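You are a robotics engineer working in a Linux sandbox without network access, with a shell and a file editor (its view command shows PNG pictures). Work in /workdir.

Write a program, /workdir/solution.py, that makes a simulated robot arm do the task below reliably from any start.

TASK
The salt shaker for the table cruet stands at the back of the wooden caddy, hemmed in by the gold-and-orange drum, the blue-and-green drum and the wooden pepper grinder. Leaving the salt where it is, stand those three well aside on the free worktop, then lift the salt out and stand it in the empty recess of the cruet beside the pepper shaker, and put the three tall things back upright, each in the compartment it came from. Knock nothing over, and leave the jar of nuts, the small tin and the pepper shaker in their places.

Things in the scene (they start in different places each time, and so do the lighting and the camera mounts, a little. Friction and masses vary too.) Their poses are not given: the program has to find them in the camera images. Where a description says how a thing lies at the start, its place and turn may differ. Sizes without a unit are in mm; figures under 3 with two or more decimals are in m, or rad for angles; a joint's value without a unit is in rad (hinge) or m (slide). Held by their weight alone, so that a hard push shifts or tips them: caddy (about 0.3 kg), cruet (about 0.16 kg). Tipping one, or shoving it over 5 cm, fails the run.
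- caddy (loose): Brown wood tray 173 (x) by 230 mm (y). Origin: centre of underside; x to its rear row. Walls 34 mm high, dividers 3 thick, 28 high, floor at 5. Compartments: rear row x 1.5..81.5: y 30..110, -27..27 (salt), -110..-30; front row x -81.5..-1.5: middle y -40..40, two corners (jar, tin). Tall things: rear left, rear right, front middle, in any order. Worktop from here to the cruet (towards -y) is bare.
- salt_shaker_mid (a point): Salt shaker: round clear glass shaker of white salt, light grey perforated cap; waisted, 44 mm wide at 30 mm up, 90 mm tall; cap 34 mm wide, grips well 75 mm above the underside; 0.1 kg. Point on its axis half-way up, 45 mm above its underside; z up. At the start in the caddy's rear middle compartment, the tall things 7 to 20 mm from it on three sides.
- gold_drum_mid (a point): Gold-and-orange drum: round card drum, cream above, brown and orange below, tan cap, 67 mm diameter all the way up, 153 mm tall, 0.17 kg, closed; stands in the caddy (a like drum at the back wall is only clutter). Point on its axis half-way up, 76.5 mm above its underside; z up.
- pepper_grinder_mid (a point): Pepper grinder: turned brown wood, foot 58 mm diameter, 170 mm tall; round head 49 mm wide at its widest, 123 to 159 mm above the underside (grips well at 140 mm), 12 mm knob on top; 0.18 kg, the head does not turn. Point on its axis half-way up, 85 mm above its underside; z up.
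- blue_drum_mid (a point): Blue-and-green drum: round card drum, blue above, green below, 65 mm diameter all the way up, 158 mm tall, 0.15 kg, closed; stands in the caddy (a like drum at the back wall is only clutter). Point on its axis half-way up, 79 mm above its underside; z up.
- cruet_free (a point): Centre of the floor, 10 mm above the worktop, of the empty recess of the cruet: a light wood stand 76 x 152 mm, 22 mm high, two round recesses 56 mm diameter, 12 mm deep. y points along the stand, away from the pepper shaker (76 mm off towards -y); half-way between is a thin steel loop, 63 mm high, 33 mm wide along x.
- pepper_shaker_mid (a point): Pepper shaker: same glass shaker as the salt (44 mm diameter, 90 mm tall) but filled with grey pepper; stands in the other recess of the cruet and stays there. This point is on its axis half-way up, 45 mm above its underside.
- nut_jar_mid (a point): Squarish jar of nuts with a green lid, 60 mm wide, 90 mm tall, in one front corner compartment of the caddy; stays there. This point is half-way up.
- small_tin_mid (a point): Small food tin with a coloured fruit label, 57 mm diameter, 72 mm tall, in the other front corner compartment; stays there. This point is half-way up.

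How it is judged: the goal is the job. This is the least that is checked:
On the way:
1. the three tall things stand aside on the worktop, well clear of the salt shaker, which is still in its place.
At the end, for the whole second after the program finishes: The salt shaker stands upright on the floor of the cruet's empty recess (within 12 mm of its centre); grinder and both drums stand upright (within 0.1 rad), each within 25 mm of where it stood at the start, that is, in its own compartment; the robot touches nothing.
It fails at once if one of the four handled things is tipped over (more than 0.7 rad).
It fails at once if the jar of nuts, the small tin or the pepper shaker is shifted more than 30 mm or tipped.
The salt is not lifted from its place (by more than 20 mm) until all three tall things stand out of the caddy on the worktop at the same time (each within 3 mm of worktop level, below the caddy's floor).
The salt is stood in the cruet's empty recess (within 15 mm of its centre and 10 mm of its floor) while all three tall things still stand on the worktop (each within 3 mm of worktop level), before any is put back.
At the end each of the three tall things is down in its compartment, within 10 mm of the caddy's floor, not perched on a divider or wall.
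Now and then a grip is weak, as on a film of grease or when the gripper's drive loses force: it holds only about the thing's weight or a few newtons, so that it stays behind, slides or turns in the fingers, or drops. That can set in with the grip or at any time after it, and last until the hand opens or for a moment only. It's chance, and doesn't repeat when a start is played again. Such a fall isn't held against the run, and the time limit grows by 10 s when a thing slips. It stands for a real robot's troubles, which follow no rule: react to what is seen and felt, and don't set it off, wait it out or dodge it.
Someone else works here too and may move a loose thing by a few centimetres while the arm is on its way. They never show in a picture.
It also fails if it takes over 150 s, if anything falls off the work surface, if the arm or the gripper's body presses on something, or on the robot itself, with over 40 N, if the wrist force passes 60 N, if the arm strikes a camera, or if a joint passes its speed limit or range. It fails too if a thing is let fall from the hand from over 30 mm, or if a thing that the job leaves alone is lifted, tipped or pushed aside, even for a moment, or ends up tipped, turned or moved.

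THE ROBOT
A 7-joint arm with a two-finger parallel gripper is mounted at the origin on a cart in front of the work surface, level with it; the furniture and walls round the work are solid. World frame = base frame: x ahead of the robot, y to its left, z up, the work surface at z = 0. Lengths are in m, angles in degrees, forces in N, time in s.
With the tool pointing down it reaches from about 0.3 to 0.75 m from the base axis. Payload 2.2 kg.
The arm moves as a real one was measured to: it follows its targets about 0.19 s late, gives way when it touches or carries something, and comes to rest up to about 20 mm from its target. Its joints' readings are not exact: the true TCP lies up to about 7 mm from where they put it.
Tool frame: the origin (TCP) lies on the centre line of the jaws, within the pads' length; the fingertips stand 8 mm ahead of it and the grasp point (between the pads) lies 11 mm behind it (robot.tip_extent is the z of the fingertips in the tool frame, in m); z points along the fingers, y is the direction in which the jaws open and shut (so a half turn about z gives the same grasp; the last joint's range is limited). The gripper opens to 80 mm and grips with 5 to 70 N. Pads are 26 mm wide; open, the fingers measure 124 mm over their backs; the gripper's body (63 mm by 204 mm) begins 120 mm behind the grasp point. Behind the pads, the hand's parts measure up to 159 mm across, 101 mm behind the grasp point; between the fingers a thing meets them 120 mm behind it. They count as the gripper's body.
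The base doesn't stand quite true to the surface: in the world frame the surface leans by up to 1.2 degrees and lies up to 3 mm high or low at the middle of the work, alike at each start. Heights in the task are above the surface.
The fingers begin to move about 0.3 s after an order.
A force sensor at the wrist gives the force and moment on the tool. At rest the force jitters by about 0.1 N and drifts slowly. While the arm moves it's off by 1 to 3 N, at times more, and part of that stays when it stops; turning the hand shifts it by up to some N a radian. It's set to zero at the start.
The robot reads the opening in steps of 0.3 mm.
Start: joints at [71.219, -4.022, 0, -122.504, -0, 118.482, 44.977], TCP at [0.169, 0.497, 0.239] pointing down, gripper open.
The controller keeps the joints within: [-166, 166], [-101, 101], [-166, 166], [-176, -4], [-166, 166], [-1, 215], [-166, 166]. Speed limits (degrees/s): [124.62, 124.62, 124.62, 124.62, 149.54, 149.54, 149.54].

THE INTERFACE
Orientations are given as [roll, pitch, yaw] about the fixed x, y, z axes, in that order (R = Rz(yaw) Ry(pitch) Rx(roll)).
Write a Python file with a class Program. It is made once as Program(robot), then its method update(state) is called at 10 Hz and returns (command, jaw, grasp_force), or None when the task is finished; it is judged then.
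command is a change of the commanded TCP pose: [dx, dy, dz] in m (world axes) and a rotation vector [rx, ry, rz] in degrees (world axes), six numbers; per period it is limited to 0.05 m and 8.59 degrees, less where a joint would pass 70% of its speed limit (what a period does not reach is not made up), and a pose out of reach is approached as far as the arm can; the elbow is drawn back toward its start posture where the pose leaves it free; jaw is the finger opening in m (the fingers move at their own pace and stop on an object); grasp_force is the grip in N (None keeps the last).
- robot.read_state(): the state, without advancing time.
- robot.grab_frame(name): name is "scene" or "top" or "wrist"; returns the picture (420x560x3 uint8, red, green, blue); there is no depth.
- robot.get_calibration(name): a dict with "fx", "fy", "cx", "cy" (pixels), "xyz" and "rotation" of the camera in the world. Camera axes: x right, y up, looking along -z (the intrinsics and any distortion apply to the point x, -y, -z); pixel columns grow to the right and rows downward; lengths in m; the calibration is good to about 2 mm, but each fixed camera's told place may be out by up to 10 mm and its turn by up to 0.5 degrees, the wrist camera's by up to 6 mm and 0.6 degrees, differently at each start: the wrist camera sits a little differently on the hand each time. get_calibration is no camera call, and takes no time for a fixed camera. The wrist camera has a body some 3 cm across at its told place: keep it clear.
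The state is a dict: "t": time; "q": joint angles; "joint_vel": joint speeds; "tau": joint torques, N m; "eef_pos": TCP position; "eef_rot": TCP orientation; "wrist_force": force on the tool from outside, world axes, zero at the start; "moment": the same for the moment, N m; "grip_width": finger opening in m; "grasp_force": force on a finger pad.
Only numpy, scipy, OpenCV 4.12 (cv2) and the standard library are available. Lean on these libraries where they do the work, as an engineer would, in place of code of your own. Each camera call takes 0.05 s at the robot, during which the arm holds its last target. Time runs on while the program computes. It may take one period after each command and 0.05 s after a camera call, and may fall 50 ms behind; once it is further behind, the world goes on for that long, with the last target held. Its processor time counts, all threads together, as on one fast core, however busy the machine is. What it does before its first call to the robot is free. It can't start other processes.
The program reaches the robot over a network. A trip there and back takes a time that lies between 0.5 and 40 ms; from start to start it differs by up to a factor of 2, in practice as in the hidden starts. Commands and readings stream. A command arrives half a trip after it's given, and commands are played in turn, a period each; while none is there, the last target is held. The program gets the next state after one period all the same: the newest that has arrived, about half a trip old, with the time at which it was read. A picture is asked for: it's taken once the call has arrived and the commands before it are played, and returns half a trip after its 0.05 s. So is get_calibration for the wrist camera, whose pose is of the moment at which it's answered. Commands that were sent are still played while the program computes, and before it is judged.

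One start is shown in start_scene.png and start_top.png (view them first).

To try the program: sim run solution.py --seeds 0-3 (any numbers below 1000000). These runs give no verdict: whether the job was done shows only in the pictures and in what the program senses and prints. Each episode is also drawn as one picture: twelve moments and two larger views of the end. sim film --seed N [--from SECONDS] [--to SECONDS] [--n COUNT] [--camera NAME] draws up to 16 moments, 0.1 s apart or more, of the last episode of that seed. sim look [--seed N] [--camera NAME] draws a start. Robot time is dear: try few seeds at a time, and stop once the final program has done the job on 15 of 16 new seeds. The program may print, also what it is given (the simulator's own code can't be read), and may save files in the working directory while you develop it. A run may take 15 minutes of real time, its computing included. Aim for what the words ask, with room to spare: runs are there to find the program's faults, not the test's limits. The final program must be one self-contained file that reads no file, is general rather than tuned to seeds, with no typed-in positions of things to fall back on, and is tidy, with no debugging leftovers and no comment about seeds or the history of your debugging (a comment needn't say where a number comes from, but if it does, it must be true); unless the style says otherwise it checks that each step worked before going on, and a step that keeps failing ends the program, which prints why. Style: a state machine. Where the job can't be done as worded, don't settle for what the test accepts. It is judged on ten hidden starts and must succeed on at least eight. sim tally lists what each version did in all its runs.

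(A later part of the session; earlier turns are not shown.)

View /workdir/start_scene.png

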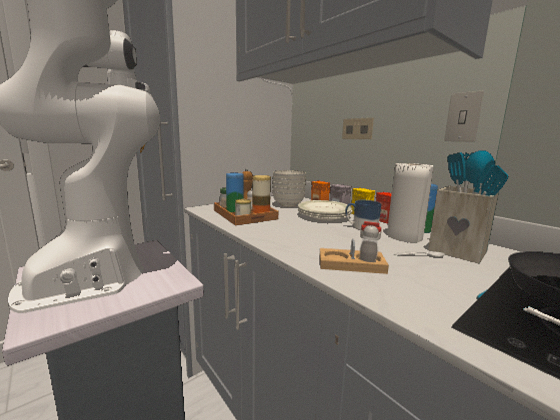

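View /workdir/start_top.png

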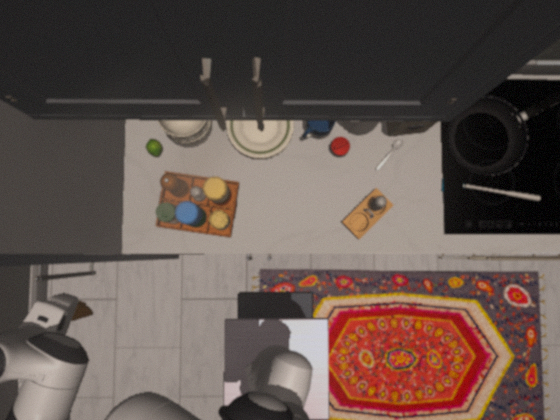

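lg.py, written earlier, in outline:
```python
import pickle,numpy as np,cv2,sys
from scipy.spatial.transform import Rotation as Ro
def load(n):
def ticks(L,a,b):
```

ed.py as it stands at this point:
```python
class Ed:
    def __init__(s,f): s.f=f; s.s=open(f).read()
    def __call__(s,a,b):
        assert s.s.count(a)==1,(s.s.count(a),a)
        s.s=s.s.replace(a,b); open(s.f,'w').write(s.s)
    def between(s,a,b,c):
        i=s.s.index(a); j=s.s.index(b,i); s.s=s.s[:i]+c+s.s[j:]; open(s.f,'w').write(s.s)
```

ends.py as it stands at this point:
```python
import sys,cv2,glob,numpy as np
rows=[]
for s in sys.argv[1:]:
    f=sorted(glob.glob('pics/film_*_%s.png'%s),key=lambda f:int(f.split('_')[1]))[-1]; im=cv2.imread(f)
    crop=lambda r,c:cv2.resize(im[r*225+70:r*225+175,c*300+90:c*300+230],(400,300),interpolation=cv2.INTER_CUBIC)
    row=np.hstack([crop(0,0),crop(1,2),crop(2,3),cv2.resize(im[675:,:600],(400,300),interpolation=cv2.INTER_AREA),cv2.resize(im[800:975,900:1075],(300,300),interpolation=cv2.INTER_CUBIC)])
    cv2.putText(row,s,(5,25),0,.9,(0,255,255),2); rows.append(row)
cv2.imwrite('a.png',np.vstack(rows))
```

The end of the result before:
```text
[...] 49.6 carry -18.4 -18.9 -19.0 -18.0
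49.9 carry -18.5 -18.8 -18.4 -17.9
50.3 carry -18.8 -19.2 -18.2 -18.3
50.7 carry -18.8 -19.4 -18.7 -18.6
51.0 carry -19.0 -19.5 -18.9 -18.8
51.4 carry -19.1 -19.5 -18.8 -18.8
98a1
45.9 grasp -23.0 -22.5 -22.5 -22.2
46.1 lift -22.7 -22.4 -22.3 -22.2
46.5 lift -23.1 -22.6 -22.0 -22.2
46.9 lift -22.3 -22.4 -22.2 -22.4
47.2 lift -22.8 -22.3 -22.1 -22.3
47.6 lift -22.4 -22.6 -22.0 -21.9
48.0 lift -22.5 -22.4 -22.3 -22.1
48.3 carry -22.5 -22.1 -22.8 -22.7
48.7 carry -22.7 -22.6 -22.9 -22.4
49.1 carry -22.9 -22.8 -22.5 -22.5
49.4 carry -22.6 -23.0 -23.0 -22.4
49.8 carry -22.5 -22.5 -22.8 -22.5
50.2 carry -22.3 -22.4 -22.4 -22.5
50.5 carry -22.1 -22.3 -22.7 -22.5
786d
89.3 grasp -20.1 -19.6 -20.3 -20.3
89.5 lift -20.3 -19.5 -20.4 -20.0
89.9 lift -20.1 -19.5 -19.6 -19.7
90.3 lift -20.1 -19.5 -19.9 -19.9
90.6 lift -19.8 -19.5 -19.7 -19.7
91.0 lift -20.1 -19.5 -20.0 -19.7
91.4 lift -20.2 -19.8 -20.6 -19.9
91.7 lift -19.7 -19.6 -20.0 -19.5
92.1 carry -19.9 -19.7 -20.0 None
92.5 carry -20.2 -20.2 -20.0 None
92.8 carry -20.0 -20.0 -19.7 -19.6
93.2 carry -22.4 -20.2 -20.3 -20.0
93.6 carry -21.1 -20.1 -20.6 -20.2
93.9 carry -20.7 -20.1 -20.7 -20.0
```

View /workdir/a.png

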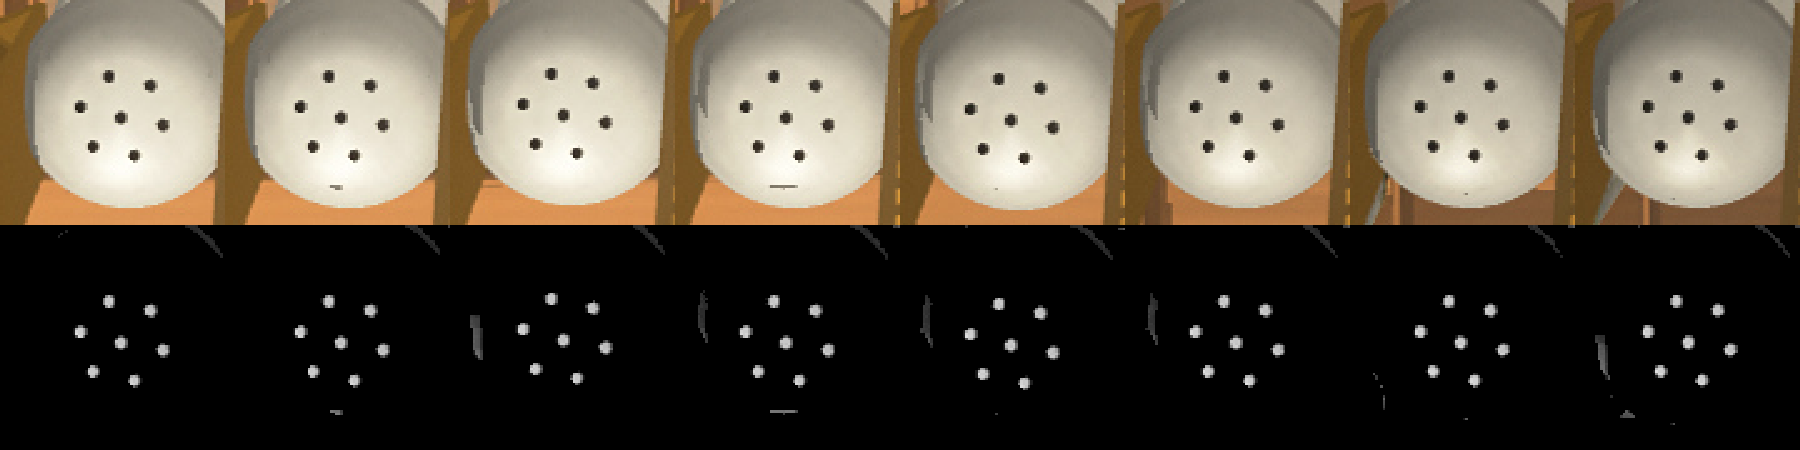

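```bash
cd /workdir && export OMP_NUM_THREADS=1; cmp solution.py <(cat part1.py part2.py) && echo same; python3 - <<'E'
from lg import *
import glob
for n in '98a1 d9e7 9251 ce7c 9d99 c863 734a 6b19 c748 d758 6869 d160 786d'.split():
    L=load(n)
    for x in L:
        if x[0]=='state' and x[1]=='slipping':
            print('==',n,x[2:]); ticks(L,x[2]-1.3,x[2]+.5)
    F=[x[1]['grasp_force'] for x in L if x[0]=='tick' and x[4]==0 and x[1]['grasp_force']>0]
    print(n,'squeeze values',sorted(set(np.round(F).astype(int).tolist())))
E
sim tally
```

```text
same
98a1 squeeze values [0, 3, 5, 39, 40]
d9e7 squeeze values [0, 2, 7, 39, 40]
== 9251 (46.725, 'salt shaker', 'cruet')
45.46 lift    [519.  239.7  69.7] [3.7 1.5 3.2] [ 0.2 -0.6  0. ] b [3.1 0.2 4. ] F [ 1.4 -0.6 -0.3] w 30.3 40
      held [-0.2 -0.1  0.6]
45.62 lift    [520.2 240.2  72.8] [2.4 1.1 0.1] [ 0.2 -0.6  0. ] b [ 2.2 -0.2  2.9] F [ 1.4 -0.7  0.1] w 30.3 40
45.79 lift    [521.6 240.8  76.4] [ 0.6  0.3 -3.9] [ 0.1 -0.6  0. ] b [ 2.5 -0.1  3.1] F [ 1.8 -0.5  4.7] w 30.3 40
45.89 lift    [522.8 241.3  79.5] [-0.3 -0.1 -6.7] [ 0.1 -0.6  0.1] b [ 2.  -0.4  3.2] F [ 1.8 -0.5  0.2] w 30.3 40
      held [ 0.4 -0.4 -0.4]
45.99 lift    [523.3 241.5  80.8] [-0.7 -0.7 -7.6] [ 0.  -0.5  0. ] b [ 1.  -0.5  3.3] F [ 1.4 -0.7 -1.3] w 30.3 40
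46.16 lift    [523.3 241.5  83.1] [ 1.5 -0.6 -6.9] [-0.1 -0.4 -0.1] b [ 0.1 -0.3  3.7] F [ 1.8 -0.8 -0.9] w 30.3 40
46.26 lift    [523.3 241.5  89.5] [  2.3  -0.1 -11.4] [-0.2 -0.4 -0.2] b [-0.4 -0.3  4.1] F [ 1.6 -1.2 -0.8] w 30.3 40
      held [ 1.1 -0.6 -0.3]
46.36 lift    [523.3 241.5  99.4] [  1.6   0.2 -20.2] [-0.2 -0.2 -0.3] b [-0.3 -0.5  4.1] F [ 1.7 -1.  -1.2] w 30.3 40
46.52 lift    [523.3 241.5 112.3] [ -0.3   0.1 -29.3] [-0.2  0.1 -0.2] b [ 0.4 -0.5  4.3] F [ 1.4 -0.6 -1.1] w 30.3 40
46.62 lift    [523.3 241.5 127.3] [ -0.1  -0.1 -39.5] [-0.2  0.1 -0.2] b [ 0.1 -0.3  4.4] F [ 1.4 -0.7 -2. ] w 30.3 40
      held [14.6  2.9 15.3]
46.73 slipping [524.7 241.3  96.5] [0. 0. 0.] [-0.2  0.  -0.2] b [-0.2 -0.4  4.2] F [ 1.4 -0.6 -1.6] w 30.3 40
46.89 lower   [523.4 241.5  96.5] [ 3.9 -0.4 21.6] [-0.2 -0.2 -0.2] b [-1.6 -0.3 -8.7] F [ 1.8 -0.8 -0.3] w 30.3 40
46.99 lower   [523.4 241.5  96.5] [ 4.2 -0.3 26.1] [-0.  -0.5 -0.2] b [ -2.2  -0.2 -16.6] F [ 2.2 -0.8  2.3] w 30.3 40
47.09 lower   [523.4 241.5  96.5] [-0.5 -1.5 12.4] [-0.1 -0.  -0.1] b [  0.1   0.5 -11.5] F [ 1.6 -1.1  0.3] w 30.3 40
      held [-12.8  -3.4 -14.8]
47.19 lower   [523.4 241.5  96.5] [-6.2 -2.4 -7.6] [-0.1  0.7  0.1] b [ 3.4  1.4 -1.4] F [ 1.8 -1.5 -2.9] w 30.3 40
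== 9251 (66.0333, 'salt shaker', 'cruet')
64.73 lower   [ 478.6 -250.4   84.6] [-0.2  0.3 12.1] [-0.  0.  0.] b [ 4.9 -5.3  7.6] F [ 2.  -2.1 -0.8] w 28.7 40
      held [ 0.6 -0.3  0.1]
64.83 lower   [ 478.6 -250.4   81.3] [-0.1  0.2 12.1] [-0.  0.  0.] b [ 5.  -5.3  7.6] F [ 2.2 -2.1 -1. ] w 28.7 40
65.00 lower   [ 478.6 -250.4   78.3] [-0.4  0.2  9.2] [-0.  0.  0.] b [ 5.2 -5.4  7.5] F [ 1.6 -1.9 -0.9] w 28.7 40
65.10 lower   [ 478.6 -250.4   75.3] [-0.4  0.2  9.5] [-0.  0.  0.] b [ 5.2 -5.4  7.4] F [ 2.2 -2.1 -0.5] w 28.7 40
65.20 lower   [ 478.6 -250.4   72.3] [-0.2  0.2 10.1] [-0.  0.  0.] b [ 5.2 -5.5  7.4] F [ 2.2 -2.1 -0.7] w 28.7 40
65.30 lower   [ 478.6 -250.4   72.3] [ 0.8 -0.4  9.6] [-0.1 -0.2  0. ] b [ 4.7 -5.1  7. ] F [ 1.2 -1.9  2.6] w 28.7 40
      held [ 1.5  0.4 -3.9]
65.40 back_off [ 480.2 -251.3   86. ] [ 0.   0.  -4.3] [-0.2 -0.4  0. ] b [ 5.  -5.3  7.3] F [ 1.4 -1.4  4.5] w 28.7 40
65.57 back_off [ 480.2 -251.3   97.2] [  0.1  -0.1 -15.6] [-0.2 -0.4  0. ] b [ 5.1 -5.4  7.4] F [ 1.1 -1.4  6. ] w 28.7 40
      held [-0.2  0.2 -1.2]
65.67 back_off [ 480.2 -251.3  113.1] [  1.   -0.5 -30.6] [-0.2 -0.5  0. ] b [ 4.4 -5.   7.4] F [ 1.5 -2.1 -1.8] w 28.7 40
65.83 back_off [ 480.2 -251.3  131.3] [  4.5  -3.2 -39.6] [-0.4 -0.5 -0.1] b [ 2.  -3.2  7.3] F [ 2.3 -1.8 -1.2] w 28.7 40
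65.93 back_off [ 480.2 -251.3  149.5] [  5.7  -4.3 -49.2] [-0.5 -0.4 -0.2] b [ 0.4 -1.9  7.3] F [ 2.3 -1.7 -1.4] w 28.7 40
      held [-1.3 -1.3  3.9]
66.03 slipping [ 485.5 -256.   112.4] [0. 0. 0.] [-0.5 -0.1 -0.4] b [ 3.  -3.9  7.3] F [ 2.1 -2.6 -2. ] w 28.7 40
66.20 lower   [ 483.7 -254.5  112.4] [ 0.5 -0.5 28.3] [-0.5  0.  -0.4] b [ 3.9 -4.6 -9.6] F [ 1.5 -1.5  0.1] w 28.7 40
66.30 lower   [ 480.4 -251.8  112.4] [ 5.9 -4.1 36.5] [-0.8 -0.7 -0.1] b [  1.9  -3.6 -21.3] F [ 2.3 -1.5  2.4] w 28.7 40
66.40 lower   [ 478.6 -250.4  112.4] [ 8.1 -6.1 23.2] [-0.7 -0.7  0. ] b [  1.4  -3.1 -18.2] F [ 2.5 -2.5  1.5] w 28.7 40
      held [ 1.8 -0.3  0.4]
66.50 lower   [ 478.6 -250.4  112.4] [ 3.3 -4.1 -2.7] [-0.1  0.1  0.1] b [ 2.8 -3.2 -7.3] F [ 0.9 -2.2 -1.3] w 28.7 40
== 9251 (68.9417, 'salt shaker', 'cruet')
67.75 lower   [ 478.6 -250.4   99.6] [ 2.5 -0.7 14.9] [-0.2 -0.4  0.1] b [ 1.4 -1.2  5.4] F [ 2.1 -1.9 -0.5] w 28.7 40
67.85 lower   [ 478.6 -250.4   94. ] [ 2.3 -0.5 20.1] [-0.1 -0.4  0.1] b [ 1.6 -1.3  5.1] F [ 2.5 -2.2  0.1] w 28.7 40
      held [-0.1 -0.4  1.8]
67.95 lower   [ 478.6 -250.4   89.1] [-0.5  1.  20.3] [0.  0.  0.1] b [ 3.1 -2.2  5.1] F [ 2.3 -2.1  0.1] w 28.7 40
68.12 lower   [ 478.6 -250.4   84.7] [-4.1  3.1 12.2] [0.4 0.4 0. ] b [ 5.1 -3.6  5.2] F [ 2.  -2.  -1.3] w 28.7 40
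68.22 lower   [ 478.6 -250.4   80.9] [-4.2  3.3 10.5] [ 0.5  0.5 -0. ] b [ 5.4 -4.1  5.3] F [ 2.1 -2.1 -1. ] w 28.7 40
      held [0.3 0.1 1.2]
68.32 lower   [ 478.6 -250.4   77.6] [-2.4  2.8 10.1] [ 0.4  0.2 -0.1] b [ 5.  -4.4  5.5] F [ 2.3 -2.5 -0.9] w 28.7 40
68.47 lower   [ 478.6 -250.4   74.6] [-0.6  2.3  7.5] [ 0.4 -0.1 -0.2] b [ 4.8 -4.8  5.6] F [ 2.  -2.  -0.2] w 28.7 40
68.58 lower   [ 478.6 -250.4   74.6] [0.4 1.6 7.3] [ 0.3 -0.3 -0.1] b [ 4.8 -5.2  5.4] F [ 0.9 -1.4  3.4] w 28.7 40
      held [-0.3  0.3  0.5]
68.67 back_off [ 479.5 -249.2   86. ] [ 0.   0.  -4.3] [ 0.2 -0.3 -0.1] b [ 5.1 -4.6  5.4] F [ 1.3 -1.3  4. ] w 28.7 40
68.84 back_off [ 479.5 -249.2   97.3] [  0.2  -0.3 -15.5] [ 0.  -0.4 -0.1] b [ 4.9 -4.4  5.5] F [ 1.7 -1.3  3.7] w 28.7 40
      held [-2.1 -0.   4.6]
68.94 slipping [ 480.5 -249.9   82.5] [0. 0. 0.] [ 0.  -0.5 -0.2] b [ 4.8 -4.8  5.5] F [ 1.9 -1.9 -1.5] w 28.7 40
69.11 give_up [ 480.5 -249.9   82.5] [ 3.6 -1.6  7.9] [-0.2 -0.5 -0.2] b [ 2.7 -3.9  0.7] F [ 1.7 -2.2 -0.7] w 28.7 40
69.21 failed  [ 480.5 -249.9   82.5] [ 5.9 -2.3 11.6] [-0.3 -0.8 -0.2] b [ 2.7 -3.9  0.7] F [ 2.7 -2.3  0.3] w 28.7 40
9251 squeeze values [0, 4, 6, 21, 25, 39, 40]
== ce7c (70.3583, 'gold-and-orange drum', 'home')
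69.14 carry   [522.8 253.9 302.1] [ -6.2 -25.8   0.2] [ 0.   0.  11.3] b [ 0.8 -0.6  6.1] F [ 1.5 -1.4 -1.6] w 64.1 40
69.31 carry   [526.5 265.4 302.1] [ -9.7 -29.5   0.7] [-0.1  0.  14.2] b [ 1.  -0.7  6. ] F [ 1.7 -1.1 -1.2] w 64.1 40
69.41 carry   [529.8 276.  302.1] [-12.3 -33.7   0.6] [-0.1  0.  17.1] b [ 1.1 -0.7  6. ] F [ 1.3 -2.1 -1.9] w 64.1 40
      held [-0.6 -0.6  0.1]
69.51 carry   [532.2 283.7 302.1] [-12.  -33.7   0.7] [-0.2 -0.1 16.5] b [ 1.1 -0.7  6. ] F [ 2.  -2.4 -1.2] w 64.1 40
69.67 carry   [533.2 286.7 302.1] [ -7.  -18.    0.2] [-0.1 -0.6  9.8] b [ 1.1 -0.7  6. ] F [ 2.2 -0.6 -1.3] w 64.1 40
69.78 carry   [533.2 286.7 302.1] [-5.7 -9.4 -1.9] [ 0.1 -0.4  6.3] b [ 1.2 -0.7  6.1] F [ 2.1 -1.4 -1.3] w 64.1 40
      held [ 1.4 -0.1  0.2]
69.88 carry   [533.2 286.7 302.1] [-6.  -5.4 -4.6] [-0.1  0.3  3.2] b [ 1.5 -0.8  6.4] F [ 1.9 -2.6 -1.8] w 64.1 40
70.04 carry   [533.2 286.7 302.1] [-4.9 -2.3 -6.8] [-0.2  0.7  0.8] b [ 2.7 -0.7  8.3] F [ 2.1 -2.2 -1.3] w 64.1 40
70.14 lower   [534.7 287.  302.1] [-5.4 -2.7 -6.7] [-0.1  0.8  0.3] b [ 3.7  0.1 10.4] F [ 2.  -2.8 -1.3] w 64.1 40
      held [-0.3 -1.5  9.6]
70.36 slipping [531.5 283.6 298.4] [0. 0. 0.] [-0.1  0.5 -0.1] b [ 2.3 -0.4  7.9] F [ 1.8 -2.9 -1.4] w 64.1 40
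70.53 lower   [533.1 285.3 298.4] [-0.4 -1.2  2. ] [-0.   0.3 -0.2] b [ 1.5 -0.9  6.4] F [ 1.8 -2.9 -1.3] w 64.1 40
70.62 lower   [534.6 287.  298.4] [-1.9 -2.5  2.2] [-0.   0.3 -0.2] b [ 1.8 -1.1  6.9] F [ 1.7 -2.9 -1.7] w 64.1 40
70.72 lower   [534.6 287.  298.4] [-2.  -1.8  2. ] [ 0.   0.2 -0.1] b [ 2.  -1.4  7. ] F [ 1.6 -2.8 -1.1] w 64.1 40
      held [ 0.7  1.8 -9.5]
70.83 lower   [534.6 287.  292.4] [-1.8 -1.2  7.2] [ 0.   0.2 -0.1] b [ 1.8 -1.5  6.4] F [ 1.8 -2.7 -1.6] w 64.1 40
ce7c squeeze values [0, 2, 4, 6, 7, 39, 40]
9d99 squeeze values [0, 3, 17, 39, 40]
== c863 (47.0667, 'salt shaker', 'cruet')
45.83 grasp   [479.5 244.1  68.7] [-1.4 -0.1  1.6] [0.1 0.  0.1] b [7.2 2.2 8.1] F [-2.   4.  -0.5] w 58.0 0
45.93 grasp   [479.5 244.1  68.7] [-1.3 -0.2  1.6] [0.1 0.  0.1] b [7.2 2.2 8.1] F [-1.8  3.9 -0.6] w 58.0 0
46.03 grasp   [479.5 244.1  68.7] [-1.2 -0.3  1.6] [0.1 0.  0.1] b [7.2 2.2 8.1] F [-1.8  3.8 -0.7] w 53.1 0
46.13 grasp   [479.5 244.1  68.7] [-1.2 -0.4  1.6] [0.1 0.  0.1] b [7.2 2.2 8.1] F [-1.8  3.9 -0.6] w 43.8 0
46.23 grasp   [479.5 244.1  68.7] [-1.1 -0.4  1.6] [ 0.1 -0.   0.1] b [7.2 2.2 8.1] F [-1.7  3.9 -0.7] w 34.1 0
46.33 grasp   [479.5 244.1  68.7] [-1.1 -0.4  1.6] [ 0.  -0.   0.1] b [7.2 2.2 8.1] F [-1.9  4.1 -1.1] w 30.3 39
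      held [  8.9   0.  -40.3]
46.43 lift    [479.4 243.9  71.3] [-0.9 -0.3 -0.9] [ 0.  -0.1  0.1] b [6.7 2.3 7.2] F [-1.8  3.4  0.7] w 28.7 40
46.60 lift    [479.3 243.7  76.1] [ 0.1 -0.4 -5.3] [ 0.  -0.1  0. ] b [6.5 2.6 6.7] F [-2.1  3.7  0.4] w 28.7 40
      held [-0.3  0.1  1.5]
46.70 lift    [479.2 243.5  78.7] [ 0.4 -0.3 -7.8] [ 0.  -0.1  0. ] b [6.7 2.8 6.6] F [-2.1  3.9 -0. ] w 28.7 40
46.87 lift    [479.2 243.5  81. ] [ 1.  -0.3 -8.3] [ 0.  -0.2 -0. ] b [6.4 2.9 7. ] F [-2.1  3.9 -0.6] w 28.3 40
46.97 lift    [479.2 243.5  87.4] [  1.   -0.3 -13.3] [-0.  -0.2 -0. ] b [6.  3.  7.5] F [-2.   4.3 -1.4] w 28.0 40
      held [-0.4  0.   5.3]
      held [-1.  -0.1  5.9]
47.07 slipping [480.1 243.   75.5] [0. 0. 0.] [-0.1 -0.2 -0. ] b [5.9 3.2 7.7] F [-1.9  3.7 -1.8] w 28.0 40
47.31 lower   [479.2 243.5  75.5] [ 2.1 -0.2  8.1] [-0.3 -0.3 -0.1] b [5.  3.1 9. ] F [-1.8  3.6 -1.5] w 27.7 40
47.41 lower   [479.2 243.5  72.5] [ 2.3  0.  11.7] [-0.3 -0.3 -0.1] b [4.6 2.8 7. ] F [-1.7  4.4 -1.5] w 27.7 40
47.51 lower   [479.2 243.5  69.5] [ 1.3 -0.1 12. ] [-0.4 -0.1 -0.1] b [5.  2.8 6.2] F [-1.9  3.8 -1.8] w 27.7 40
c863 squeeze values [0, 2, 3, 7, 9, 39, 40]
734a squeeze values [0, 4, 12, 40]
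6b19 squeeze values [0, 2, 39, 40]
c748 squeeze values [0, 3, 14, 18, 39, 40]
d758 squeeze values [0, 2, 3, 40]
6869 squeeze values [0, 3, 4, 40]
d160 squeeze values [0, 4, 6, 12, 13, 40]
786d squeeze values [0, 4, 10, 13, 40]
versions 1-5: 17 runs
version 6, dev.py: 4 runs, on seeds 3-6; peak wrist force 9 N, highest fall 1 mm, largest shift of a thing to be left alone 298 mm
version 7, dev.py: 4 runs, on seeds 7-10; peak wrist force 8 N, highest fall 0 mm, largest shift of a thing to be left alone 304 mm
version 8, dev.py: 4 runs, on seeds 7,10-12; peak wrist force 7 N, highest fall 0 mm, largest shift of a thing to be left alone 9 mm
version 9, inj0.py: 1 runs, on seeds 13; peak wrist force 1 N, highest fall 0 mm, largest shift of a thing to be left alone 1 mm
version 10, inj1.py: 1 runs, on seeds 14; peak wrist force 5 N, highest fall 0 mm, largest shift of a thing to be left alone 199 mm
version 11, inj0.py: 1 runs, on seeds 13; peak wrist force 9 N, highest fall 93 mm, largest shift of a thing to be left alone 353 mm
version 12, inj1.py: 1 runs, on seeds 14; peak wrist force 7 N, highest fall 10 mm, largest shift of a thing to be left alone 6 mm
version 13, inj0.py: 1 runs, on seeds 13; peak wrist force 9 N, highest fall 4 mm, largest shift of a thing to be left alone 10 mm
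version 14, solution.py: 8 runs, on seeds 100-107; peak wrist force 7 N, highest fall 0 mm, largest shift of a thing to be left alone 310 mm
version 15, dev.py: 1 runs, on seeds 106; peak wrist force 6 N, highest fall 0 mm, largest shift of a thing to be left alone 310 mm
version 16, solution.py as it stands: 8 runs, on seeds 106,108-114; peak wrist force 8 N, highest fall 0 mm, largest shift of a thing to be left alone 9 mm
version 17, dev.py: 1 runs, on seeds 111; peak wrist force 7 N, highest fall 0 mm, largest shift of a thing to be left alone 333 mm
```

```bash
cd /workdir && python3 - <<'E'
from ed import Ed
r=Ed('part2.py')
r('"""Breaks off the present state; its argument is the state to go to."""','"""Breaks off the present state; carries the name of the state to go to, and its arguments."""')
r('MAX_TRIES = 6','MAX_TRIES = 12              # setbacks per job; a slip usually counts as two')
r('def enter(self, name):','def enter(self, name, *arguments):')
r('getattr(self, "state_" + name)()','getattr(self, "state_" + name)(*arguments)')
r('self.enter(interrupt.args[0])','self.enter(*interrupt.args)')
r('''        if seen is not None:
            rise = (view.tool @ (seen - self.hold_seen))[2]
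''','''        sign = "it is not seen between the fingers"
        if seen is not None:
            rise = (view.tool @ (seen - self.hold_seen))[2]
            sign = f"it slid {-rise * 1000:.0f} mm down"
''')
r('''        if not self.slipping:
            raise Interrupt("slipping")''','''        if not self.slipping:
            raise Interrupt("slipping", sign)''')
r('''and not self.slipping:
            raise Interrupt("slipping")''','''and not self.slipping:
            raise Interrupt("slipping", f"the squeeze is only {self.arm.squeeze:.0f} N")''')
r('def state_slipping(self):','def state_slipping(self, sign):')
r('self.retry("the grip is weak", "carry")','self.retry(f"weak grip, {sign}", "carry")')
r('self.retry("the grip is weak", "lower")','self.retry(f"weak grip, {sign}", "lower")')
r=Ed('tail.py'); r('def enter(s, name):','def enter(s, name, *a):'); r('super().enter(name)','super().enter(name, *a)')
E
cat part1.py part2.py > solution.py; python3 -m py_compile solution.py && sim run solution.py --seeds 200-203 | grep -v "drawn\|placed (a\|placed (h"; python3 ends.py 200 201 202 203
```

View /workdir/a.png

```text
seed 200: ran (111.38 s, 1.18 s of it while the program computed)
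  peaks (forces smoothed over 0.04 s; joint_speed as a share of its limit): {'wrist_N': 6.91, 'joint_speed': 0.34}
  printed:
    47.5 s: salt shaker: weak grip, the squeeze is only 6 N
    50.3 s: salt shaker: not yet in its place
    67.8 s: salt shaker placed (cruet)
    finished
seed 201: ran (100.06 s, 0.84 s of it while the program computed)
  peaks (forces smoothed over 0.04 s; joint_speed as a share of its limit): {'wrist_N': 5.95, 'joint_speed': 0.31}
  printed:
    57.5 s: salt shaker placed (cruet)
    finished
seed 202: ran (102.17 s, 1.09 s of it while the program computed)
  peaks (forces smoothed over 0.04 s; joint_speed as a share of its limit): {'wrist_N': 6.48, 'joint_speed': 0.37}
  printed:
    58.3 s: salt shaker placed (cruet)
    finished
seed 203: ran (96.94 s, 0.8 s of it while the program computed)
  peaks (forces smoothed over 0.04 s; joint_speed as a share of its limit): {'wrist_N': 6.47, 'joint_speed': 0.32}
  printed:
    55.3 s: salt shaker placed (cruet)
    finished
4 run
```

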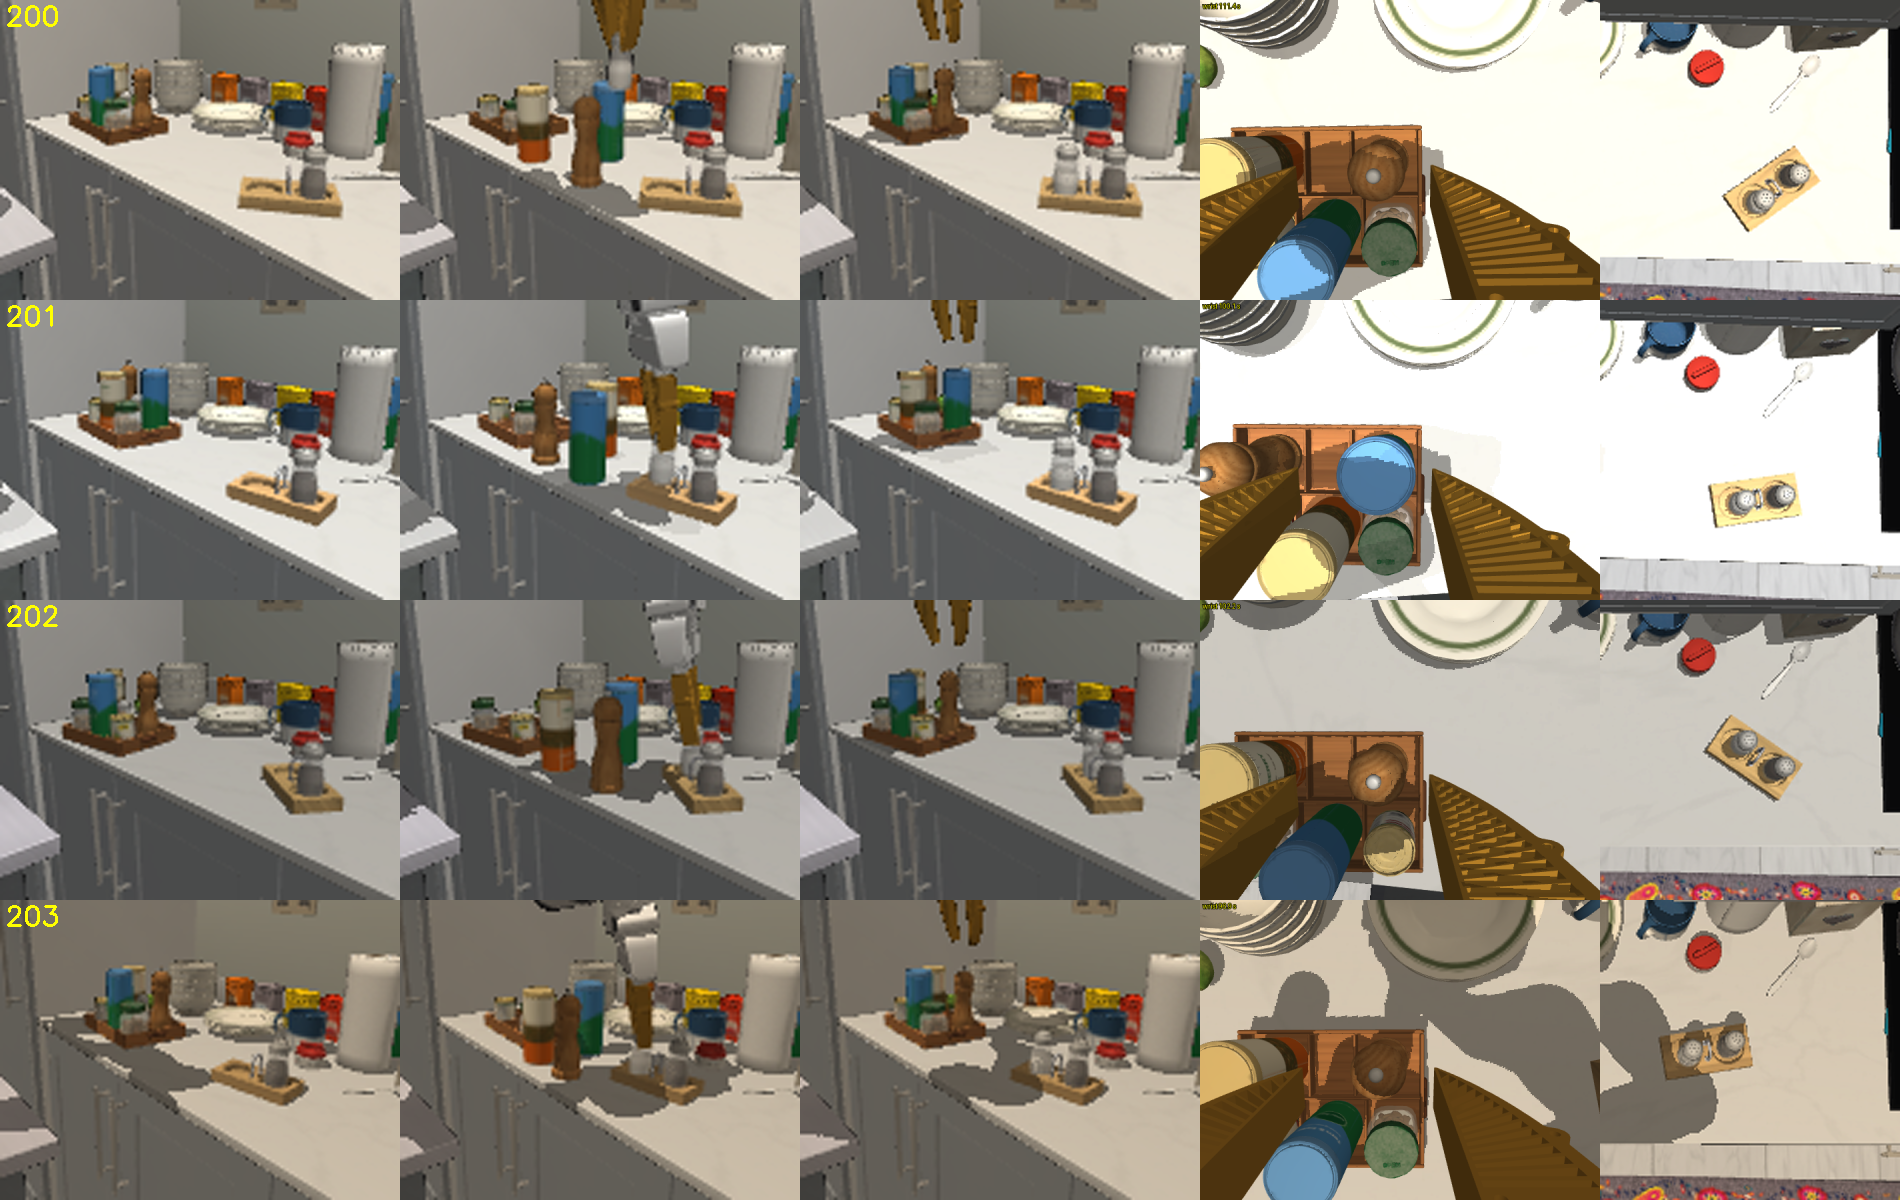

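```bash
cd /workdir && sim run solution.py --seeds 204-207 | grep -v "drawn\|placed (a\|placed (h"; python3 ends.py 204 205 206 207
```

View /workdir/a.png

```text
seed 204: ran (117.91 s, 1.37 s of it while the program computed)
  peaks (forces smoothed over 0.04 s; joint_speed as a share of its limit): {'wrist_N': 7.14, 'joint_speed': 0.33}
  printed:
    46.8 s: salt shaker: weak grip, the squeeze is only 5 N
    49.5 s: salt shaker: not yet in its place
    54.8 s: salt shaker: weak grip, the squeeze is only 3 N
    57.8 s: salt shaker: not yet in its place
    75.2 s: salt shaker placed (cruet)
    finished
seed 205: ran (102.88 s, 1.17 s of it while the program computed)
  peaks (forces smoothed over 0.04 s; joint_speed as a share of its limit): {'wrist_N': 5.95, 'joint_speed': 0.57}
  printed:
    60.3 s: salt shaker placed (cruet)
    finished
seed 206: ran (97.48 s, 0.92 s of it while the program computed)
  peaks (forces smoothed over 0.04 s; joint_speed as a share of its limit): {'wrist_N': 5.29, 'joint_speed': 0.35}
  printed:
    56.0 s: salt shaker placed (cruet)
    finished
seed 207: ran (102.45 s, 1.1 s of it while the program computed)
  peaks (forces smoothed over 0.04 s; joint_speed as a share of its limit): {'wrist_N': 5.76, 'joint_speed': 0.33}
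  printed:
    59.7 s: salt shaker placed (cruet)
    finished
4 run
```

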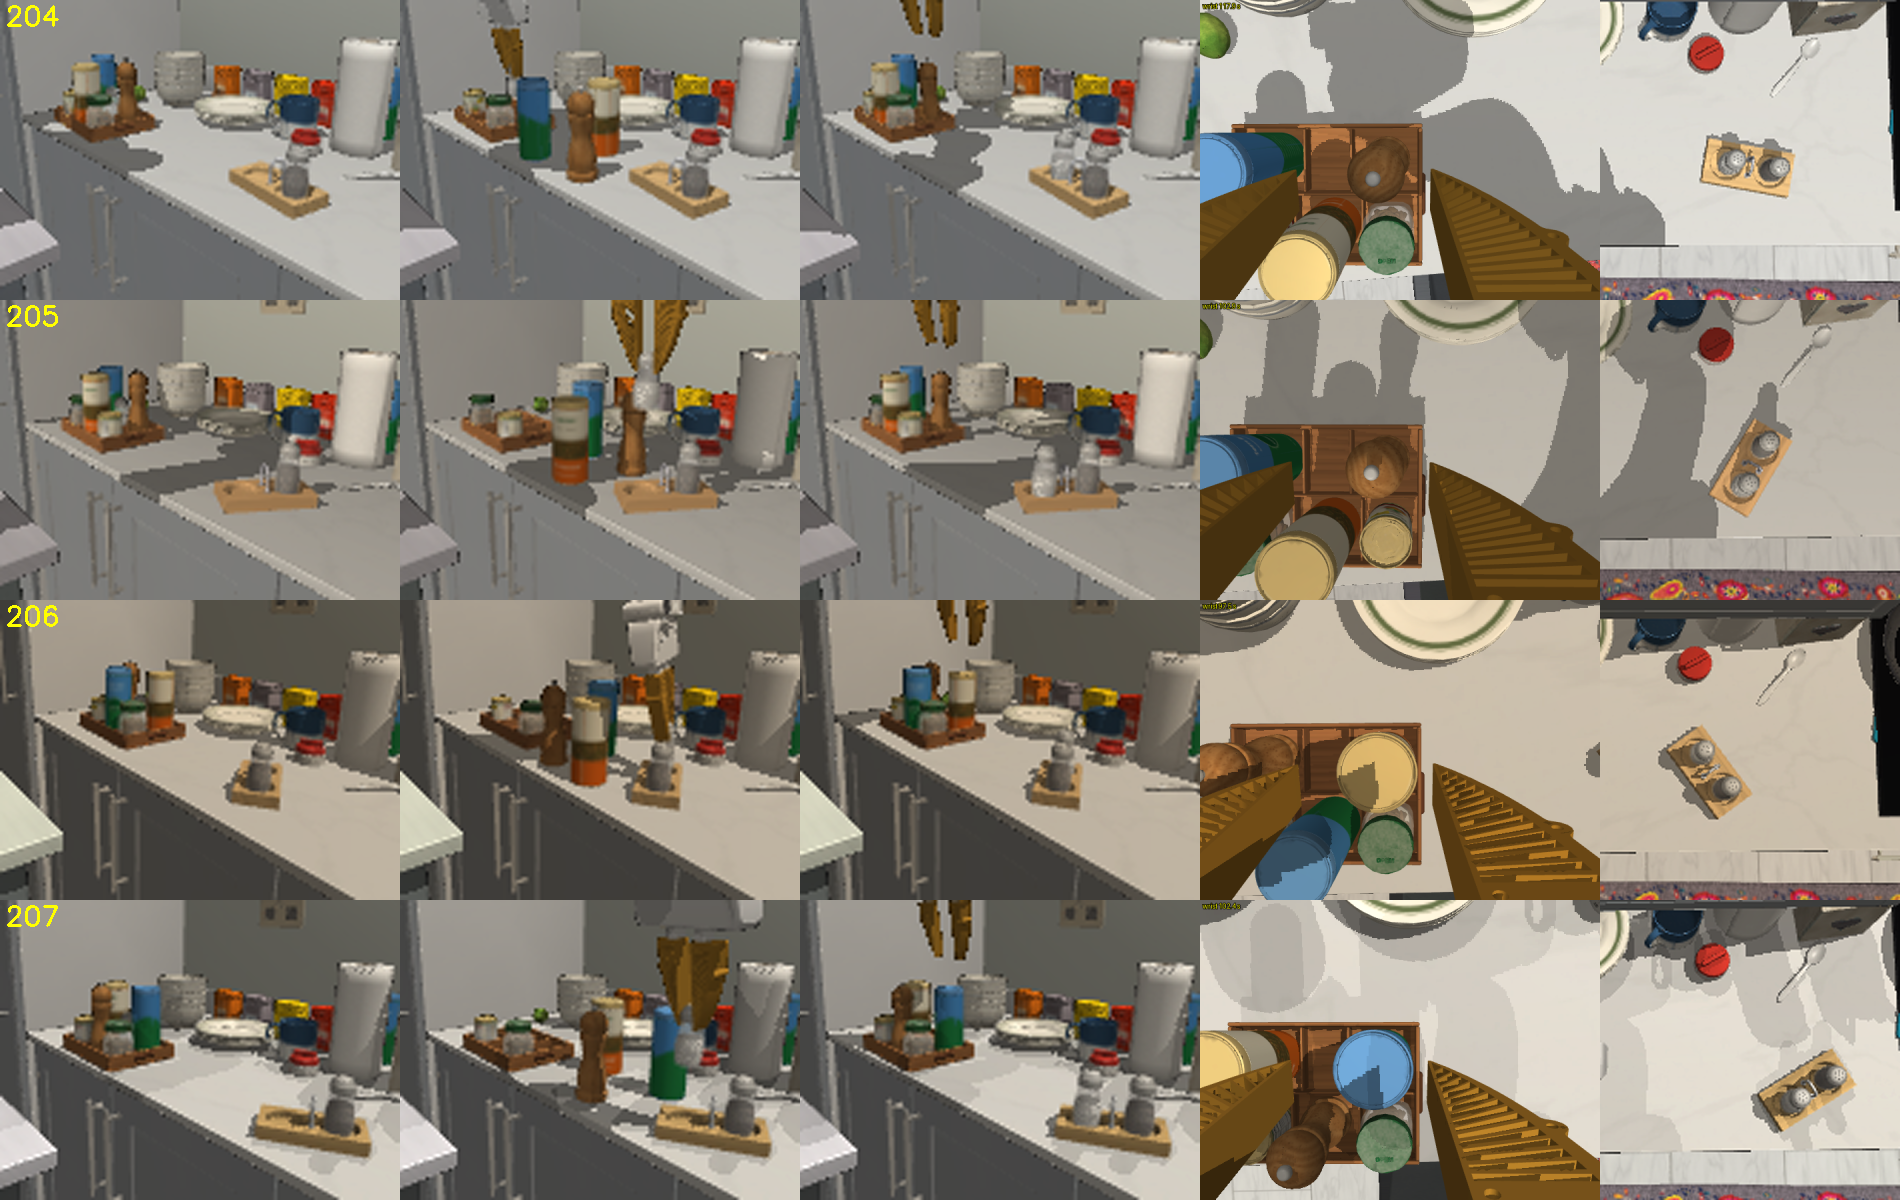

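```bash
cd /workdir && sim run solution.py --seeds 208-211 | grep -v "drawn\|placed (a\|placed (h"; python3 ends.py 208 209 210 211
```

View /workdir/a.png

```text
seed 208: ran (102.79 s, 0.91 s of it while the program computed)
  peaks (forces smoothed over 0.04 s; joint_speed as a share of its limit): {'wrist_N': 5.6, 'joint_speed': 0.43}
  printed:
    57.9 s: salt shaker placed (cruet)
    finished
seed 209: ran (105.56 s, 1.38 s of it while the program computed)
  peaks (forces smoothed over 0.04 s; joint_speed as a share of its limit): {'wrist_N': 7.46, 'joint_speed': 0.34}
  printed:
    60.1 s: salt shaker placed (cruet)
    finished
seed 210: ran (105.84 s, 1.35 s of it while the program computed)
  peaks (forces smoothed over 0.04 s; joint_speed as a share of its limit): {'wrist_N': 6.66, 'joint_speed': 0.35}
  printed:
    60.7 s: salt shaker placed (cruet)
    finished
seed 211: ran (100.37 s, 1.32 s of it while the program computed)
  peaks (forces smoothed over 0.04 s; joint_speed as a share of its limit): {'wrist_N': 6.75, 'joint_speed': 0.4}
  printed:
    57.5 s: salt shaker placed (cruet)
    finished
4 run
```

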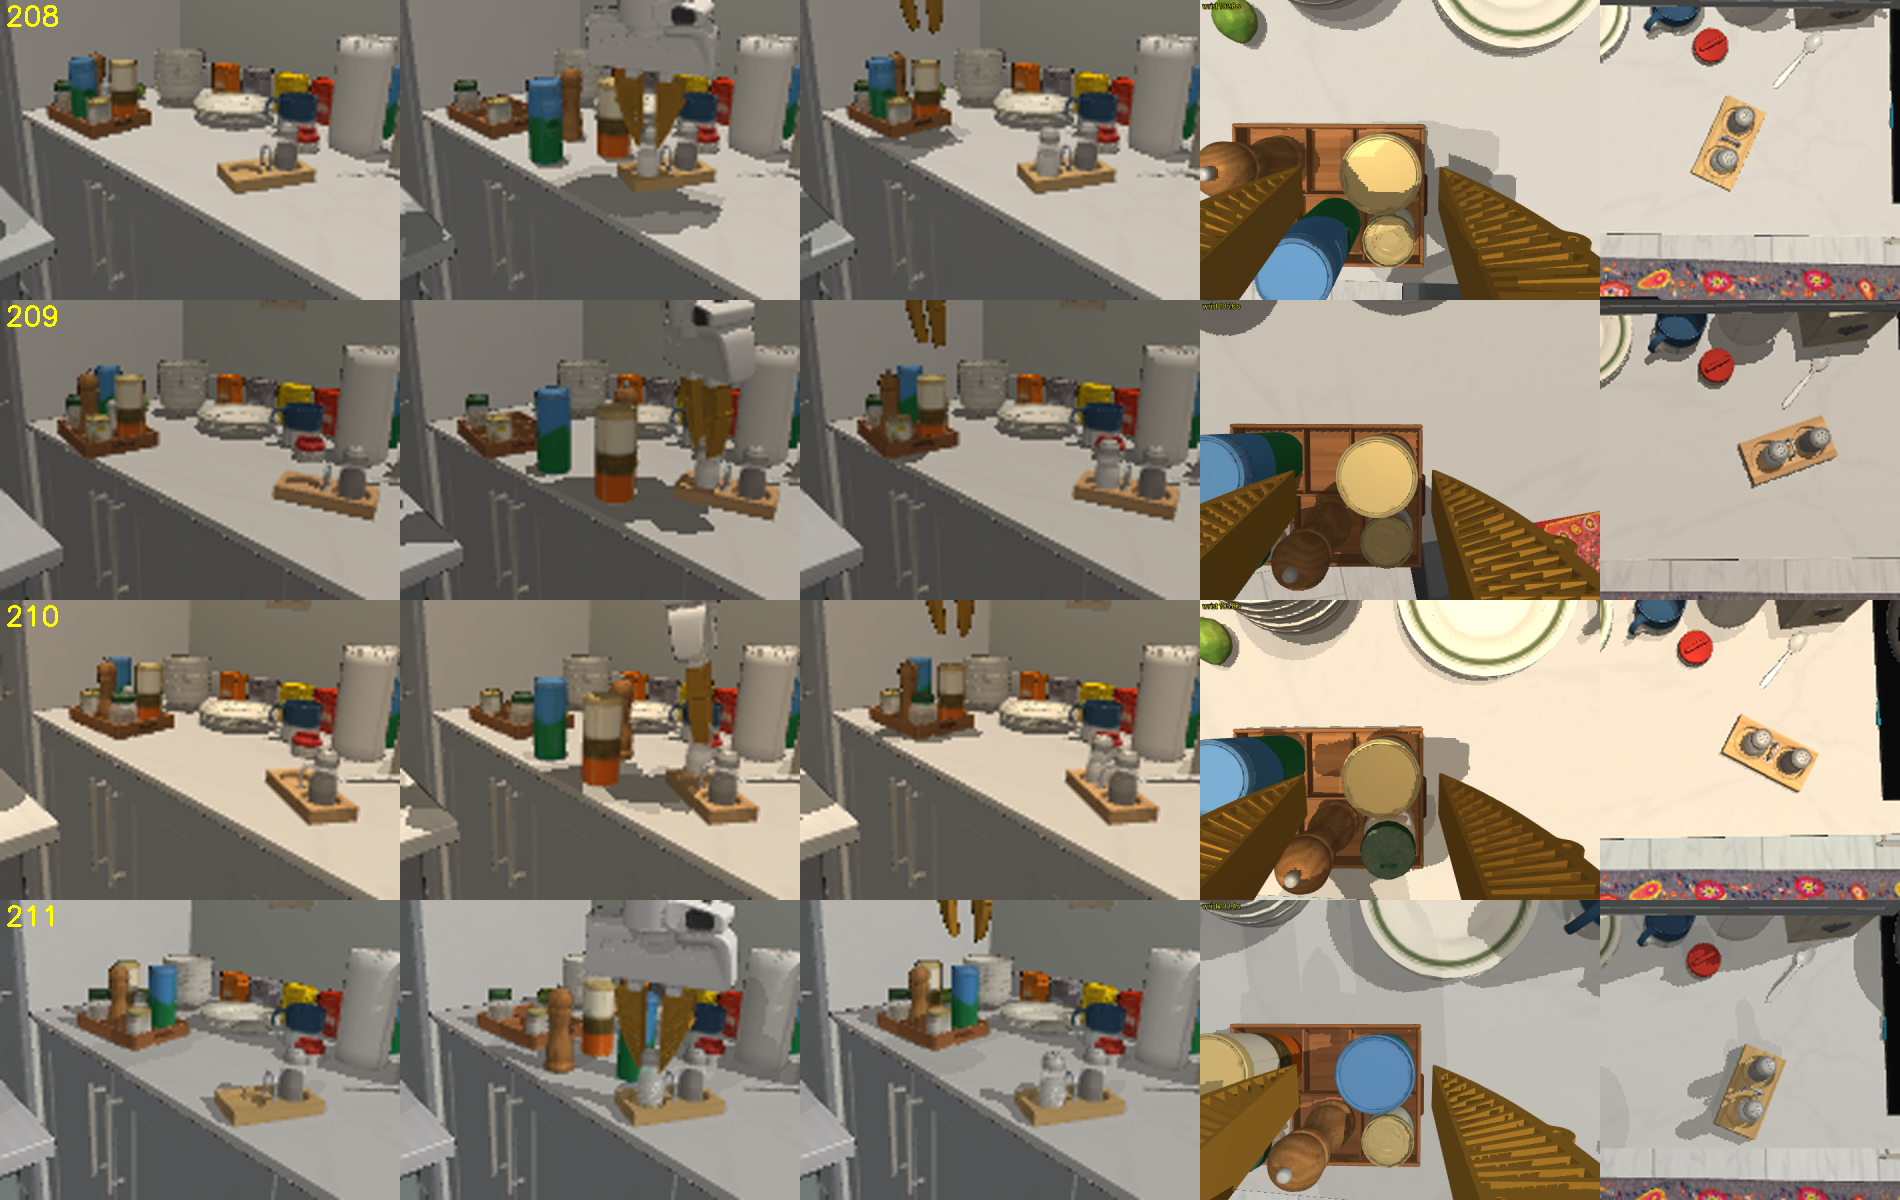

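```bash
cd /workdir && sim run solution.py --seeds 212-215 | grep -v "drawn\|placed (a\|placed (h"; python3 ends.py 212 213 214 215; sim tally | tail -2; grep -niE "seed|debug|pickle|open\(" solution.py
```

View /workdir/a.png

```text
seed 212: ran (99.82 s, 1.05 s of it while the program computed)
  peaks (forces smoothed over 0.04 s; joint_speed as a share of its limit): {'wrist_N': 6.88, 'joint_speed': 0.32}
  printed:
    57.1 s: salt shaker placed (cruet)
    finished
seed 213: ran (99.76 s, 1.18 s of it while the program computed)
  peaks (forces smoothed over 0.04 s; joint_speed as a share of its limit): {'wrist_N': 5.39, 'joint_speed': 0.31}
  printed:
    57.3 s: salt shaker placed (cruet)
    finished
seed 214: ran (111.24 s, 1.12 s of it while the program computed)
  peaks (forces smoothed over 0.04 s; joint_speed as a share of its limit): {'wrist_N': 7.22, 'joint_speed': 0.43}
  printed:
    47.1 s: salt shaker: weak grip, it slid 6 mm down
    50.0 s: salt shaker: not yet in its place
    67.1 s: salt shaker placed (cruet)
    finished
seed 215: ran (105.25 s, 0.86 s of it while the program computed)
  peaks (forces smoothed over 0.04 s; joint_speed as a share of its limit): {'wrist_N': 7.2, 'joint_speed': 0.39}
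  printed:
    59.9 s: salt shaker placed (cruet)
    finished
4 run
version 17, dev.py: 1 runs, on seeds 111; peak wrist force 7 N, highest fall 0 mm, largest shift of a thing to be left alone 333 mm
version 18, solution.py as it stands: 16 runs, on seeds 200-215; peak wrist force 8 N, highest fall 0 mm, largest shift of a thing to be left alone 10 mm
```

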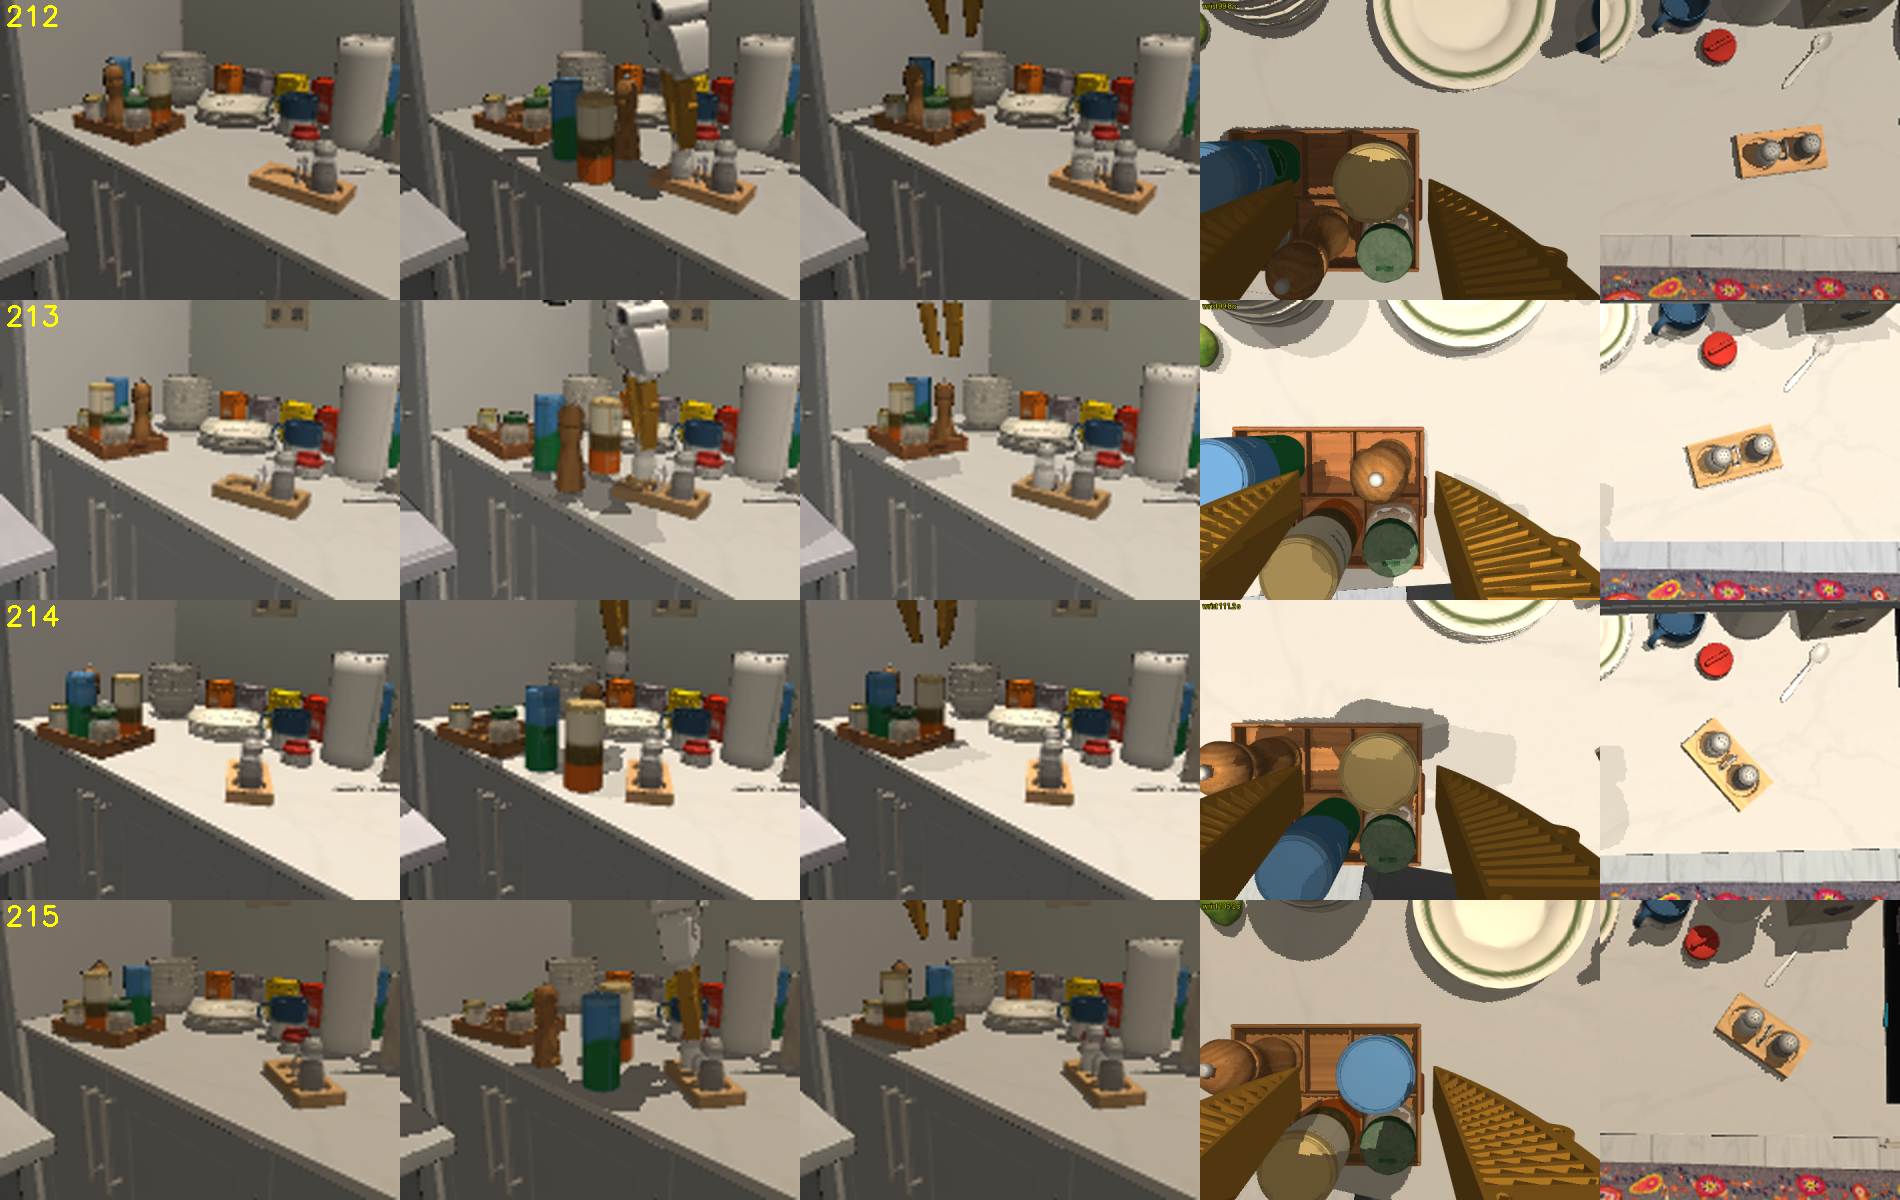

